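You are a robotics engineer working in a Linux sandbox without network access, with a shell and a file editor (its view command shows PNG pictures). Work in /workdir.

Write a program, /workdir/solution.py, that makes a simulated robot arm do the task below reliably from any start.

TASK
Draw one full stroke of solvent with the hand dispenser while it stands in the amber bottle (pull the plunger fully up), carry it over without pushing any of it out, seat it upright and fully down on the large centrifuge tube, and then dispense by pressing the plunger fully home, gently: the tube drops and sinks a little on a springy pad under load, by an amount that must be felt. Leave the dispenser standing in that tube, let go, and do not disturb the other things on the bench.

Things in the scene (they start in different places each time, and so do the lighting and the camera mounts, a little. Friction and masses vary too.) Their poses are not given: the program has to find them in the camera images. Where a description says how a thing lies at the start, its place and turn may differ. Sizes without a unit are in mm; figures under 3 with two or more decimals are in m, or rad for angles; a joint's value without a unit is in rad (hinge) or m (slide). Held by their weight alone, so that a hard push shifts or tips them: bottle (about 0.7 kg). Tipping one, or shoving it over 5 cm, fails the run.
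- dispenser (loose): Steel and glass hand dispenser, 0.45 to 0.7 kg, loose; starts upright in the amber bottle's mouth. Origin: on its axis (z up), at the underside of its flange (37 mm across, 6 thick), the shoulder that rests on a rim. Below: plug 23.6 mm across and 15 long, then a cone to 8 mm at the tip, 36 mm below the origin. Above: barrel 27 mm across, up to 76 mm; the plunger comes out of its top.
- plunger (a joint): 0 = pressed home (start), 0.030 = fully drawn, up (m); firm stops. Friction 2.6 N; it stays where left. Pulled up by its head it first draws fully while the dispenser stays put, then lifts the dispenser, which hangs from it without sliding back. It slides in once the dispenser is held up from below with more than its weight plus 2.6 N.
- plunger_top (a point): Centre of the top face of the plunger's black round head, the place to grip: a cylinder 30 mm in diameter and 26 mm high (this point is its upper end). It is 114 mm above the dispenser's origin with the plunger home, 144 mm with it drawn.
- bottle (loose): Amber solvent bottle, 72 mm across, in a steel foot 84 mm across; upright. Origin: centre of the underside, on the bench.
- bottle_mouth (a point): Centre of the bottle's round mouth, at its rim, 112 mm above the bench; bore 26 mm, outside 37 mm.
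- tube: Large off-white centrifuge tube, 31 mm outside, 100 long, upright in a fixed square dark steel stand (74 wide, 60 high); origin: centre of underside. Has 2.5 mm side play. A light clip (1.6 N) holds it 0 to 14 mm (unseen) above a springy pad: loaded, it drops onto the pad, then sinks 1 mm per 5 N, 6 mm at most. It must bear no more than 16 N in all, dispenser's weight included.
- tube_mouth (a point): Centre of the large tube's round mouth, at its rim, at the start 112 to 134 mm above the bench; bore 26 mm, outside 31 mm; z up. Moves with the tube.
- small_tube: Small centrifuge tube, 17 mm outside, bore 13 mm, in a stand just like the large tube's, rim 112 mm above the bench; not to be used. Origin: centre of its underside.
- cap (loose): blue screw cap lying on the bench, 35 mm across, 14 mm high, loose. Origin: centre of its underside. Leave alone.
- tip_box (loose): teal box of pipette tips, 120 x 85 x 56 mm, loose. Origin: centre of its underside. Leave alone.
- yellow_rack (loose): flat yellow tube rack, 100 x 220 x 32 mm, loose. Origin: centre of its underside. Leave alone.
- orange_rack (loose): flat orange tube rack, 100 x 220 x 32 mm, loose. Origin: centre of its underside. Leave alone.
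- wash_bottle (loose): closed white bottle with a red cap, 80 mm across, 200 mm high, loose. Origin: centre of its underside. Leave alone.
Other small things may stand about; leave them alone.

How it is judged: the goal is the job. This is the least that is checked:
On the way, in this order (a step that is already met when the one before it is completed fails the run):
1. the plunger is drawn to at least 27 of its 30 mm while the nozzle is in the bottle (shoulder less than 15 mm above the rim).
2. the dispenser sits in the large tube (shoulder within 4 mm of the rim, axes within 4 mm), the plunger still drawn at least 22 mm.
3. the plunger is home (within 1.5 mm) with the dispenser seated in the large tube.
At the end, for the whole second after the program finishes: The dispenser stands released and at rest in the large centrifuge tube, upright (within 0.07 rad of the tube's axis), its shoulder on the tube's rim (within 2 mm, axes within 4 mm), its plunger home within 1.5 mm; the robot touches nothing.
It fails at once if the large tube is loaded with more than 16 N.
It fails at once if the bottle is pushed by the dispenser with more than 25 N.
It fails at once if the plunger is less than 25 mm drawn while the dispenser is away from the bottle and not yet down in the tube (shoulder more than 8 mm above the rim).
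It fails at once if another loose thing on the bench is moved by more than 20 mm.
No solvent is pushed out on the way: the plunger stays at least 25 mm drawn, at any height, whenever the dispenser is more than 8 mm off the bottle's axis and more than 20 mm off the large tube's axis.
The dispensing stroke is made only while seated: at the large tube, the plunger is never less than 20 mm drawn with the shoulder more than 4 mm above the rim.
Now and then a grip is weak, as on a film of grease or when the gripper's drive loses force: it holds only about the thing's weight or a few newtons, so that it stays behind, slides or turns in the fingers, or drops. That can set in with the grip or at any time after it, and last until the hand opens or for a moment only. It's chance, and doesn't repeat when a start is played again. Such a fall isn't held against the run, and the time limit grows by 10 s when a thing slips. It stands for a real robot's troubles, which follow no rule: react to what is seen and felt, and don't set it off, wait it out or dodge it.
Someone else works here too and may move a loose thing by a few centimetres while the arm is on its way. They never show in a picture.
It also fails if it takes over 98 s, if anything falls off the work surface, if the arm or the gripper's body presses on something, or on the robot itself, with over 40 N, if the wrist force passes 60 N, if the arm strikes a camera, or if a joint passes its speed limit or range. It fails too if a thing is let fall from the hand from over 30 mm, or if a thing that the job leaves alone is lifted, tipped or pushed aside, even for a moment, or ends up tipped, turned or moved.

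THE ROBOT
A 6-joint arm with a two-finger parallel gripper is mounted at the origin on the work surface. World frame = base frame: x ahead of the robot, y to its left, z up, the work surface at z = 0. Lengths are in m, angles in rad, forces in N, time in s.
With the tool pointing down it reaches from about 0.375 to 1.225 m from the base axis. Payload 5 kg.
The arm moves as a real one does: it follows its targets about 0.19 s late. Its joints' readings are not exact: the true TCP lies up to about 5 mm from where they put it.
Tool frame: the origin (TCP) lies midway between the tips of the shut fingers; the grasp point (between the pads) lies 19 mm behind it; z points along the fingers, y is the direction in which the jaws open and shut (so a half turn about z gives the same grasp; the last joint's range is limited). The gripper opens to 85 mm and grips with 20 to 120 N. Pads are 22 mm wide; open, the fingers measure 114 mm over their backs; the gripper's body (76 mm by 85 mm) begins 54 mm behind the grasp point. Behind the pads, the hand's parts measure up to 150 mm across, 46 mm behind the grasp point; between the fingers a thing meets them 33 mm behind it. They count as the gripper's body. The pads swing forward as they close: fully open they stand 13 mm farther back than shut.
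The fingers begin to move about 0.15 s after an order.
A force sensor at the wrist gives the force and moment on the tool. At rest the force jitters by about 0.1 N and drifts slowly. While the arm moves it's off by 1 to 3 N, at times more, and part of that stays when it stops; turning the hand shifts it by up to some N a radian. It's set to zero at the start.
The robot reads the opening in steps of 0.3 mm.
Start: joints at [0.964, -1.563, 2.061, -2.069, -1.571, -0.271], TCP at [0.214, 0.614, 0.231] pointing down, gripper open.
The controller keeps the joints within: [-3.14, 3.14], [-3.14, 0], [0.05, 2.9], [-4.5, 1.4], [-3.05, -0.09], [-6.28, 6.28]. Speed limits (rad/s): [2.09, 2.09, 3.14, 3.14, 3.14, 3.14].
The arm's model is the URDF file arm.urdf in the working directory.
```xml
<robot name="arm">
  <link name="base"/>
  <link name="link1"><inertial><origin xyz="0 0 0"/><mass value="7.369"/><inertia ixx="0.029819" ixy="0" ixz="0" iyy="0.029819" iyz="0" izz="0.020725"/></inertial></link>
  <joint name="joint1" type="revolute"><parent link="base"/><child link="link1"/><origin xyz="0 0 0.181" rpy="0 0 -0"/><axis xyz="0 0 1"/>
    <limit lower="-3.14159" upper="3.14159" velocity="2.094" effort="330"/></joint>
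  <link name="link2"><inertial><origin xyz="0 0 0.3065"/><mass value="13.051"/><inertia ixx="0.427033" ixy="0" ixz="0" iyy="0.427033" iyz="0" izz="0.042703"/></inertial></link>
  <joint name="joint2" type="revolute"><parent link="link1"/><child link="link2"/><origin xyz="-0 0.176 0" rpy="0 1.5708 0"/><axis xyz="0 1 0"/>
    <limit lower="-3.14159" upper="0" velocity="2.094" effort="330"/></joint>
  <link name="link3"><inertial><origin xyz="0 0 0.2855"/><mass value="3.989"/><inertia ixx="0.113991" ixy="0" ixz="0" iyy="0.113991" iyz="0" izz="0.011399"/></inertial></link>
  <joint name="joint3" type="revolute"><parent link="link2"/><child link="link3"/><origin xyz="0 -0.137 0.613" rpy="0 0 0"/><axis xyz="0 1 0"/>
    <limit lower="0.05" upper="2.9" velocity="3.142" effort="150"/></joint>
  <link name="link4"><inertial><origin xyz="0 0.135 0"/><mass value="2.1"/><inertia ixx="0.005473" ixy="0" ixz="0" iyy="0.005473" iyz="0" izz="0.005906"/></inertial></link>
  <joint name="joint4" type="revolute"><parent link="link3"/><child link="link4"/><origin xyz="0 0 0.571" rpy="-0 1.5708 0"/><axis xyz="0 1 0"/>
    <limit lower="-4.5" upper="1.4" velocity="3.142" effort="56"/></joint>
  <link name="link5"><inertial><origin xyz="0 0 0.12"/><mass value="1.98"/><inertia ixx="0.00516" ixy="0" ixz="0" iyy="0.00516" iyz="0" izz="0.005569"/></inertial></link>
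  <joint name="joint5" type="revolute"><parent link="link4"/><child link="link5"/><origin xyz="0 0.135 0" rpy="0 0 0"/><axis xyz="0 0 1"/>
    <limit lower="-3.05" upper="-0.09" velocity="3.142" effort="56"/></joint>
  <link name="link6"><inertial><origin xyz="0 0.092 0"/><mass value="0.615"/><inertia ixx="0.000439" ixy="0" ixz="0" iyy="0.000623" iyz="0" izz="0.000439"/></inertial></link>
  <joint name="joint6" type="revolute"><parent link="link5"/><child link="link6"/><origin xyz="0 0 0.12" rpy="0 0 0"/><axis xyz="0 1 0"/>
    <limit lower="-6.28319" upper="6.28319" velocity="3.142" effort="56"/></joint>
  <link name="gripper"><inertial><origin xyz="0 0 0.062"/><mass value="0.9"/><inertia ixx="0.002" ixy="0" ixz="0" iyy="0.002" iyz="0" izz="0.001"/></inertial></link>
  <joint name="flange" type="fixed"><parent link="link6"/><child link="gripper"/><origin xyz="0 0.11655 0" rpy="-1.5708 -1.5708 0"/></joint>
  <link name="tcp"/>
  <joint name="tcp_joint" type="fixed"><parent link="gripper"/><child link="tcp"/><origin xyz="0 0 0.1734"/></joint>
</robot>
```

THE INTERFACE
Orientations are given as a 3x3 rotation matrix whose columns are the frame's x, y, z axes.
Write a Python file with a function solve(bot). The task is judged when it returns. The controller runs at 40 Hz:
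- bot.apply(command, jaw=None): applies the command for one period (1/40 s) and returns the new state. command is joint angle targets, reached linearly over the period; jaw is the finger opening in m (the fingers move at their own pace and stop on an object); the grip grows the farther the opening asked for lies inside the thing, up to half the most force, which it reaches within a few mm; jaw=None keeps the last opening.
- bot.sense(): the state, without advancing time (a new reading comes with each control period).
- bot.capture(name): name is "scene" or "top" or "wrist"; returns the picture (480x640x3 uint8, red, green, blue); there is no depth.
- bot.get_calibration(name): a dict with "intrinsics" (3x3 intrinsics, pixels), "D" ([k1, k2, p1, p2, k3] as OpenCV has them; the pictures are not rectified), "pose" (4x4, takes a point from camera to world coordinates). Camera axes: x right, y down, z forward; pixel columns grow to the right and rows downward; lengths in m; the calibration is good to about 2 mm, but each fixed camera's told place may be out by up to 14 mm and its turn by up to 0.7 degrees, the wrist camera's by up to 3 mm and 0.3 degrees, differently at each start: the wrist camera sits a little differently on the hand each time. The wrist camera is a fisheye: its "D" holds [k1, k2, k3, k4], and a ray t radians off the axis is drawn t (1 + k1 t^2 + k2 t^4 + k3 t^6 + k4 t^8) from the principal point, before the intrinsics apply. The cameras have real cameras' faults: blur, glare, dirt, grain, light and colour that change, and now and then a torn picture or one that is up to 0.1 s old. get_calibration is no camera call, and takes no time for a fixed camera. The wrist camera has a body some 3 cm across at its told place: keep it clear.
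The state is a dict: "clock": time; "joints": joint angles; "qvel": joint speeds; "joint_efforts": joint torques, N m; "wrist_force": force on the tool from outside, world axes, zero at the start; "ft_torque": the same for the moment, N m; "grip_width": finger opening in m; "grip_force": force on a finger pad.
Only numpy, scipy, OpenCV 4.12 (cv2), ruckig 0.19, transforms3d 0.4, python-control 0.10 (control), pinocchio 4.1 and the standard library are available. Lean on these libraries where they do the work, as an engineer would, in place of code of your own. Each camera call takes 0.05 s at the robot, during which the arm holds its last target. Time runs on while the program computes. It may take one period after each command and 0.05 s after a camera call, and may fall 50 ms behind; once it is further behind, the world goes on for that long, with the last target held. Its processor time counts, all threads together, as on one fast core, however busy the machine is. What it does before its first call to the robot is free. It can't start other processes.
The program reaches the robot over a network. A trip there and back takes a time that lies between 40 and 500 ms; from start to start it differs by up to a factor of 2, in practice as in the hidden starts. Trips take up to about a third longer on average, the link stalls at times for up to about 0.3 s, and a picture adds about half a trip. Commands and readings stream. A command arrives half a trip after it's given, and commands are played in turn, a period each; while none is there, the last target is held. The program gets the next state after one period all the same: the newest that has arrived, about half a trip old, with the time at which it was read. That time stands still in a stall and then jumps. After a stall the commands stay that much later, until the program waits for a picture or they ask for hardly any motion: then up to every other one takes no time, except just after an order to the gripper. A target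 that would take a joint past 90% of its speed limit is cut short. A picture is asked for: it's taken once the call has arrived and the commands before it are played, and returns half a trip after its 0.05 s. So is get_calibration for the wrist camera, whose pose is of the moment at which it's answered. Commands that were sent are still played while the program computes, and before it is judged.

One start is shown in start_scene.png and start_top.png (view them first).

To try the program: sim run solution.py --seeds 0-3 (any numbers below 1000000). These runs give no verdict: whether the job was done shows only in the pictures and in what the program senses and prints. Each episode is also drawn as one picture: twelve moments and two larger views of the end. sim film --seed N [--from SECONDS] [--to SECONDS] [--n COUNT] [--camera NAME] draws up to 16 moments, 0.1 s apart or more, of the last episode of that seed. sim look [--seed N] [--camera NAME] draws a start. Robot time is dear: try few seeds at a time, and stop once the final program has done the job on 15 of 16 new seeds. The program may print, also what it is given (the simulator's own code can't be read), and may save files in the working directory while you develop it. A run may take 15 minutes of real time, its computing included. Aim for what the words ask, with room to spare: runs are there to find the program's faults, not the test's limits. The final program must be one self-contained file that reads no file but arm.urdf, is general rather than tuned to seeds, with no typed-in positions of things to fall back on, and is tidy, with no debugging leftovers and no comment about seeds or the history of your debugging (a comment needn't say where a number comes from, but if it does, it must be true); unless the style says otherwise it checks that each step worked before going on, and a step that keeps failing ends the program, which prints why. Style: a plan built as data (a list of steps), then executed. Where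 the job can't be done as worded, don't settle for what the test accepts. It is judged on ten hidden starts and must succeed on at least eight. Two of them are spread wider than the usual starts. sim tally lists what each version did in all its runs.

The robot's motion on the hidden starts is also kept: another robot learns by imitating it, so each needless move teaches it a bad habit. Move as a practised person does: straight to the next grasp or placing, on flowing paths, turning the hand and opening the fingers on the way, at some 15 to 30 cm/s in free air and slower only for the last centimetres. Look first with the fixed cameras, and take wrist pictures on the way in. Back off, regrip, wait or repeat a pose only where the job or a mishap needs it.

View /workdir/start_scene.png

View /workdir/start_top.png

```bash
cd /workdir; ls -la; sim --help; sim run --help; sim look --help; sim film --help; nproc; python -V
```

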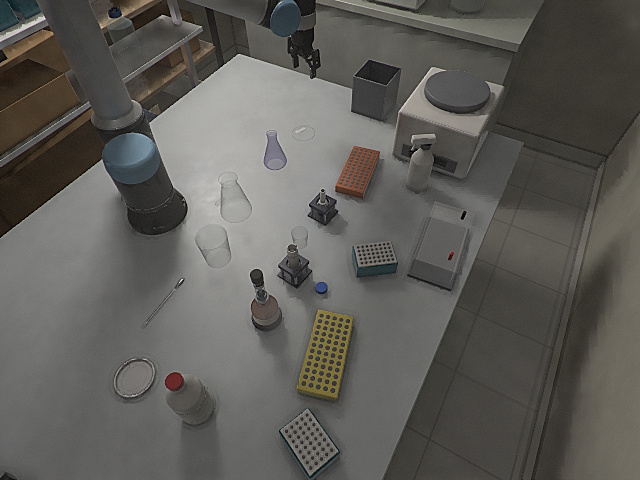

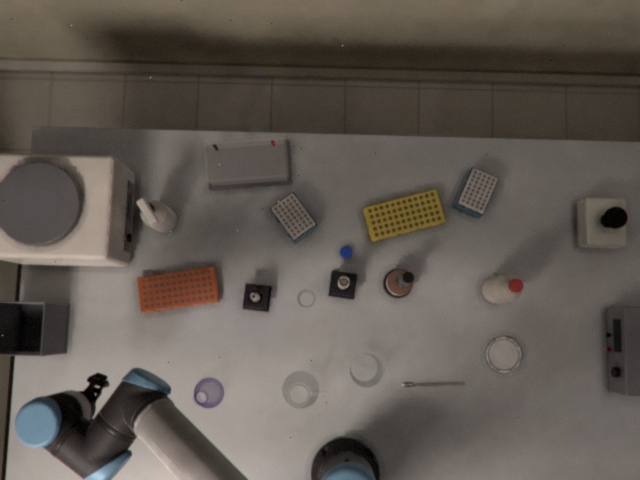

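```text
total 820
drwxr-xr-x  3 agent agent   4096 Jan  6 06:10 .
drwxr-xr-x 23 root  root    4096 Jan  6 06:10 ..
-rw-r--r--  1 agent agent   2861 Jan  1  1970 arm.urdf
drwxr-xr-x  2 agent agent   4096 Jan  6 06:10 pics
-rw-r--r--  1 agent agent 440765 Jan  1  1970 start_scene.png
-rw-r--r--  1 agent agent 377013 Jan  1  1970 start_top.png
usage: sim [-h] {run,look,film,tally} ...

positional arguments:
  {run,look,film,tally}

options:
  -h, --help            show this help message and exit
usage: sim run [-h] [--seeds SEEDS] [--film] program

positional arguments:
  program

options:
  -h, --help     show this help message and exit
  --seeds SEEDS
  --film
usage: sim look [-h] [--seed SEED] [--camera CAMERA]

options:
  -h, --help       show this help message and exit
  --seed SEED
  --camera CAMERA
usage: sim film [-h] [--seed SEED] [--from START] [--to STOP] [--n N]
                [--camera CAMERA]

options:
  -h, --help       show this help message and exit
  --seed SEED
  --from START
  --to STOP
  --n N
  --camera CAMERA
4
Python 3.13.15
```

```bash
cd /workdir; ls pics; sim look --seed 1; sim look --seed 1 --camera wrist; sim look --seed 2 --camera top; ls pics; sim tally
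```

```text
picture: /workdir/pics/look_1.png
picture: /workdir/pics/look_2.png
picture: /workdir/pics/look_3.png
look_1.png
look_2.png
look_3.png
no runs yet
```

View /workdir/pics/look_1.png

View /workdir/pics/look_2.png

View /workdir/pics/look_3.png

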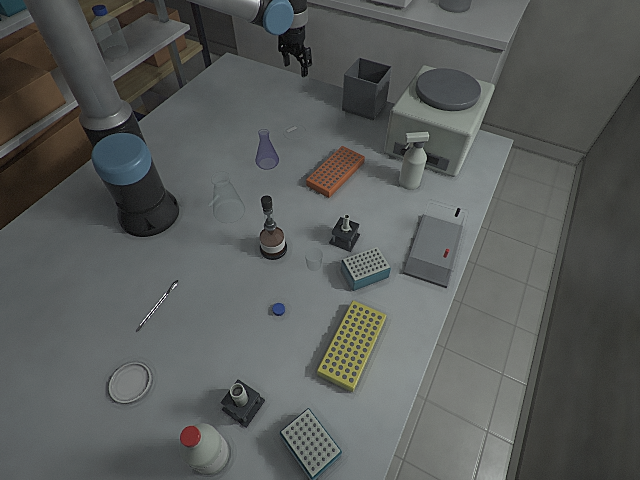

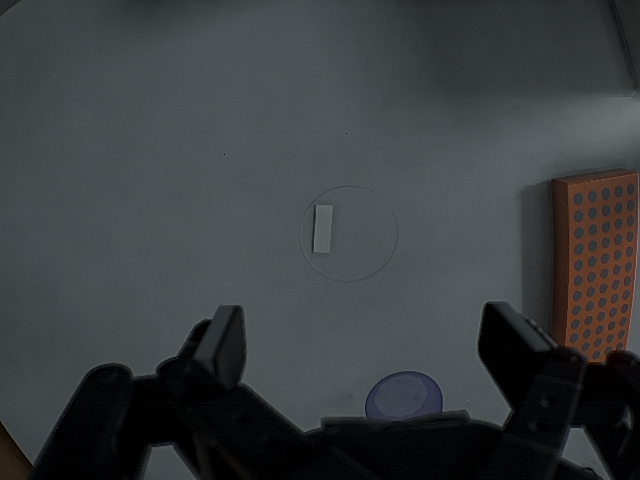

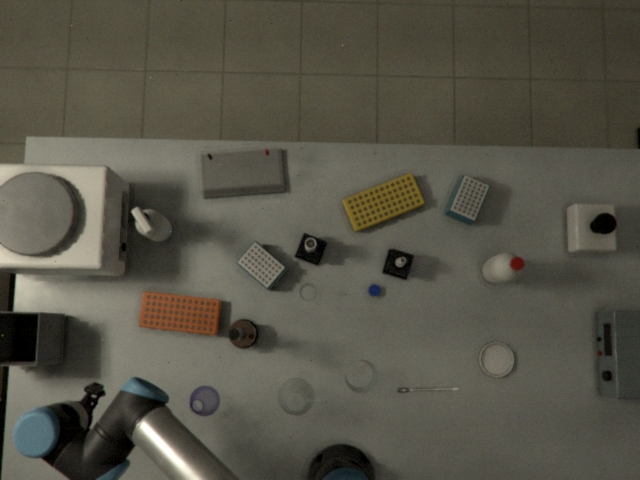

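```bash
cd /workdir; mkdir -p data; cat > grab.py <<'E'
import numpy as np, pickle, os, time
def solve(bot):
    d={}
    s=bot.sense(); print(s)
    for n in ("top","scene","wrist"):
        d[n]=bot.capture(n); d[n+"_cal"]=bot.get_calibration(n)
        print(n,bot.sense()["clock"])
    d["s"]=s
    k=len(os.listdir("/workdir/data"))
    pickle.dump(d,open("/workdir/data/g%d_%d.pkl"%(time.time()*10,os.getpid()),"wb"))
    if k==0: print(d["top_cal"],d["scene_cal"],d["wrist_cal"])
E
time sim run grab.py --seeds 0-1; ls data pics
```

```text
seed 0: ran (3.0 s)
  peaks (forces smoothed over 0.04 s; joint_speed as a share of its limit): {'wrist_N': 0.03, 'joint_speed': 0.0}
  printed:
    {'clock': 0.0, 'joints': array([ 0.96398234, -1.56330961,  2.06123381, -2.06879328, -1.5708005 ,
           -0.27104604]), 'qvel': array([ 2.91886215e-04, -1.72485897e-04, -8.24301452e-04, -2.67918559e-04,
           -5.00773158e-04, -6.09651625e-05]), 'joint_efforts': array([ 7.96439309e-03, -4.20188946e+01, -4.14387054e+01, -4.11842770e+00,
           -5.22325316e-03,  1.75841231e-03]), 'wrist_force': array([0., 0., 0.]), 'ft_torque': array([-7.82615668e-05, -1.10116525e-03,  6.66106310e-04]), 'grip_force': 0.0, 'grip_width': 0.08524999999999999}
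    top 0.325
    scene 0.825
    wrist 1.5583
seed 1: ran (2.82 s)
  peaks (forces smoothed over 0.04 s; joint_speed as a share of its limit): {'wrist_N': 0.03, 'joint_speed': 0.0}
  printed:
    {'clock': 0.0, 'joints': array([ 0.96400378, -1.56328996,  2.06120391, -2.06881462, -1.57079444,
           -0.27098933]), 'qvel': array([-1.53877087e-04,  1.41746142e-04, -7.29227825e-04, -2.64655850e-05,
            7.39646969e-04,  5.01485757e-04]), 'joint_efforts': array([ 8.86459644e-03, -4.20243382e+01, -4.14366508e+01, -4.11781121e+00,
           -6.36017199e-04,  3.96366433e-03]), 'wrist_force': array([0., 0., 0.]), 'ft_torque': array([0.01276313, 0.00850826, 0.00480929]), 'grip_force': 0.0, 'grip_width': 0.08524999999999999}
    top 0.2833
    scene 0.7417
    wrist 1.4083
    {'intrinsics': array([[608.4       ,   0.        , 325.63333333],
           [  0.        , 608.4       , 259.5       ],
           [  0.        ,   0.        ,   1.        ]]), 'D': array([-0.0055,  0.    ,  0.    ,  0.    ,  0.    ]), 'pose': array([[-0.01978875, -0.99284127,  0.11779056,  0.40244012],
           [-0.99975744,  0.0207892 ,  0.0072707 ,  0.06956491],
           [-0.00966743, -0.11761811, -0.99301184,  1.76304689],
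           [ 0.        ,  0.        ,  0.        ,  1.        ]])} {'intrinsics': array([[411.68,   0.  , 319.5 ],
           [  0.  , 411.68, 239.5 ],
           [  0.  ,   0.  ,   1.  ]]), 'D': array([0., 0., 0., 0., 0.]), 'pose': array([[ 0.88215421,  0.38005739, -0.27813724,  0.90619094],
           [ 0.47087902, -0.70076391,  0.53591314, -0.52059815],
           [ 0.00876921, -0.60372703, -0.79714288,  1.0259796 ],
           [ 0.        ,  0.        ,  0.        ,  1.        ]])} {'intrinsics': array([[419.3,   0. , 319.5],
           [  0. , 419. , 239.5],
           [  0. ,   0. ,   1. ]]), 'D': array([-0.012,  0.   ,  0.   ,  0.   ]), 'pose': array([[ 9.43917310e-01, -3.18414625e-01, -8.73626849e-02,
             2.19383492e-01],
           [-3.30181764e-01, -9.10004660e-01, -2.50741941e-01,
             6.82965606e-01],
           [ 3.39450711e-04,  2.65525224e-01, -9.64103854e-01,
             3.73711394e-01],
           [ 0.00000000e+00,  0.00000000e+00,  0.00000000e+00,
             1.00000000e+00]])}
2 run
data:
g17992158466_1132.pkl
g17992158479_1133.pkl

pics:
look_1.png
look_2.png
look_3.png

real	0m5.493s
user	0m0.023s
sys	0m0.005s
```

```bash
cd /workdir; sim run grab.py --seeds 2-23 | grep -E "seed|wrist [0-9]"; ls data | wc -l; cat > m.py <<'E'
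import pickle,glob,cv2,numpy as np
fs=sorted(glob.glob('data/g*.pkl'))
ds=[pickle.load(open(f,'rb')) for f in fs]
for c in("top","scene"):
  for p in range(2):
    ims=[d[c][...,::-1] for d in ds[p*12:p*12+12]]
    ims=[i[130:430,100:600] if c=="top" else i[100:480,100:500] for i in ims]
    nc=3 if c=="top" else 4
    cv2.imwrite(f'pics/m_{c}{p}.png',np.vstack([np.hstack(ims[i:i+nc]) for i in range(0,12,nc)]))
for d in ds: print(d['top_cal']['pose'][:3,3].round(3),d['top_cal']['intrinsics'][0,0],d['scene_cal']['pose'][:3,3].round(3),d['wrist_cal']['pose'][:3,3].round(4),d['wrist_cal']['intrinsics'][0,0])
E
python m.py
```

```text
seed 2: ran (2.85 s)
    wrist 1.425
seed 3: ran (3.11 s)
    wrist 1.65
seed 4: ran (3.68 s)
    wrist 2.1083
seed 5: ran (3.15 s)
    wrist 1.6917
seed 6: ran (3.22 s)
    wrist 1.7833
seed 7: ran (3.1 s)
    wrist 1.6583
seed 8: ran (3.63 s)
    wrist 2.15
seed 9: ran (3.28 s)
    wrist 1.7917
seed 10: ran (3.33 s)
    wrist 1.8417
seed 11: ran (2.99 s)
    wrist 1.55
seed 12: ran (2.78 s)
    wrist 1.3667
seed 13: ran (3.98 s)
    wrist 2.4833
seed 14: ran (3.58 s)
    wrist 2.0583
seed 15: ran (3.13 s)
    wrist 1.6917
seed 16: ran (3.16 s)
    wrist 1.7083
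seed 17: ran (3.53 s)
    wrist 2.0417
seed 18: ran (3.12 s)
    wrist 1.6667
seed 19: ran (3.3 s)
    wrist 1.8417
seed 20: ran (3.33 s)
    wrist 1.85
seed 21: ran (2.73 s)
    wrist 1.3
seed 22: ran (3.68 s)
    wrist 2.2
seed 23: ran (2.87 s)
    wrist 1.45
24
[0.402 0.07  1.763] 608.4 [ 0.906 -0.521  1.026] [0.2194 0.683  0.3737] 419.3
[0.43  0.056 1.748] 608.4 [ 0.9   -0.502  1.072] [0.2194 0.683  0.3737] 419.3
[0.421 0.083 1.777] 608.4 [ 0.917 -0.489  1.05 ] [0.2194 0.683  0.3737] 419.3
[0.433 0.066 1.777] 608.4 [ 0.919 -0.503  1.052] [0.2194 0.683  0.3737] 419.3
[0.417 0.079 1.753] 608.4 [ 0.91  -0.509  1.055] [0.2194 0.683  0.3737] 419.3
[0.405 0.055 1.763] 608.4 [ 0.915 -0.48   1.058] [0.2194 0.683  0.3737] 419.3
[0.44  0.055 1.761] 608.4 [ 0.903 -0.501  1.063] [0.2194 0.683  0.3737] 419.3
[0.397 0.056 1.749] 608.4 [ 0.892 -0.512  1.028] [0.2194 0.683  0.3737] 419.3
[0.438 0.072 1.766] 608.4 [ 0.938 -0.498  1.027] [0.2194 0.683  0.3737] 419.3
[0.422 0.071 1.772] 608.4 [ 0.903 -0.49   1.041] [0.2194 0.683  0.3737] 419.3
[0.444 0.052 1.775] 608.4 [ 0.903 -0.489  1.054] [0.2194 0.683  0.3737] 419.3
[0.409 0.059 1.777] 608.4 [ 0.893 -0.483  1.051] [0.2194 0.683  0.3737] 419.3
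[0.422 0.075 1.757] 608.4 [ 0.905 -0.489  1.06 ] [0.2194 0.683  0.3737] 419.3
[0.441 0.067 1.776] 608.4 [ 0.92  -0.494  1.057] [0.2194 0.683  0.3737] 419.3
[0.418 0.07  1.774] 608.4 [ 0.899 -0.525  1.035] [0.2194 0.683  0.3737] 419.3
[0.437 0.074 1.765] 608.4 [ 0.916 -0.505  1.046] [0.2194 0.683  0.3737] 419.3
[0.412 0.044 1.77 ] 608.4 [ 0.927 -0.498  1.033] [0.2194 0.683  0.3737] 419.3
[0.44  0.082 1.755] 608.4 [ 0.917 -0.508  1.054] [0.2194 0.683  0.3737] 419.3
[0.429 0.049 1.762] 608.4 [ 0.913 -0.495  1.03 ] [0.2194 0.683  0.3737] 419.3
[0.444 0.064 1.762] 608.4 [ 0.927 -0.499  1.042] [0.2194 0.683  0.3737] 419.3
[0.439 0.083 1.778] 608.4 [ 0.91  -0.514  1.071] [0.2194 0.683  0.3737] 419.3
[0.438 0.084 1.763] 608.4 [ 0.899 -0.521  1.074] [0.2194 0.683  0.3737] 419.3
[0.428 0.065 1.779] 608.4 [ 0.902 -0.493  1.043] [0.2194 0.683  0.3737] 419.3
[0.406 0.051 1.746] 608.4 [ 0.908 -0.478  1.058] [0.2194 0.683  0.3737] 419.3
```

View /workdir/pics/m_top0.png

View /workdir/pics/m_top1.png

View /workdir/pics/m_scene0.png

View /workdir/pics/m_scene1.png

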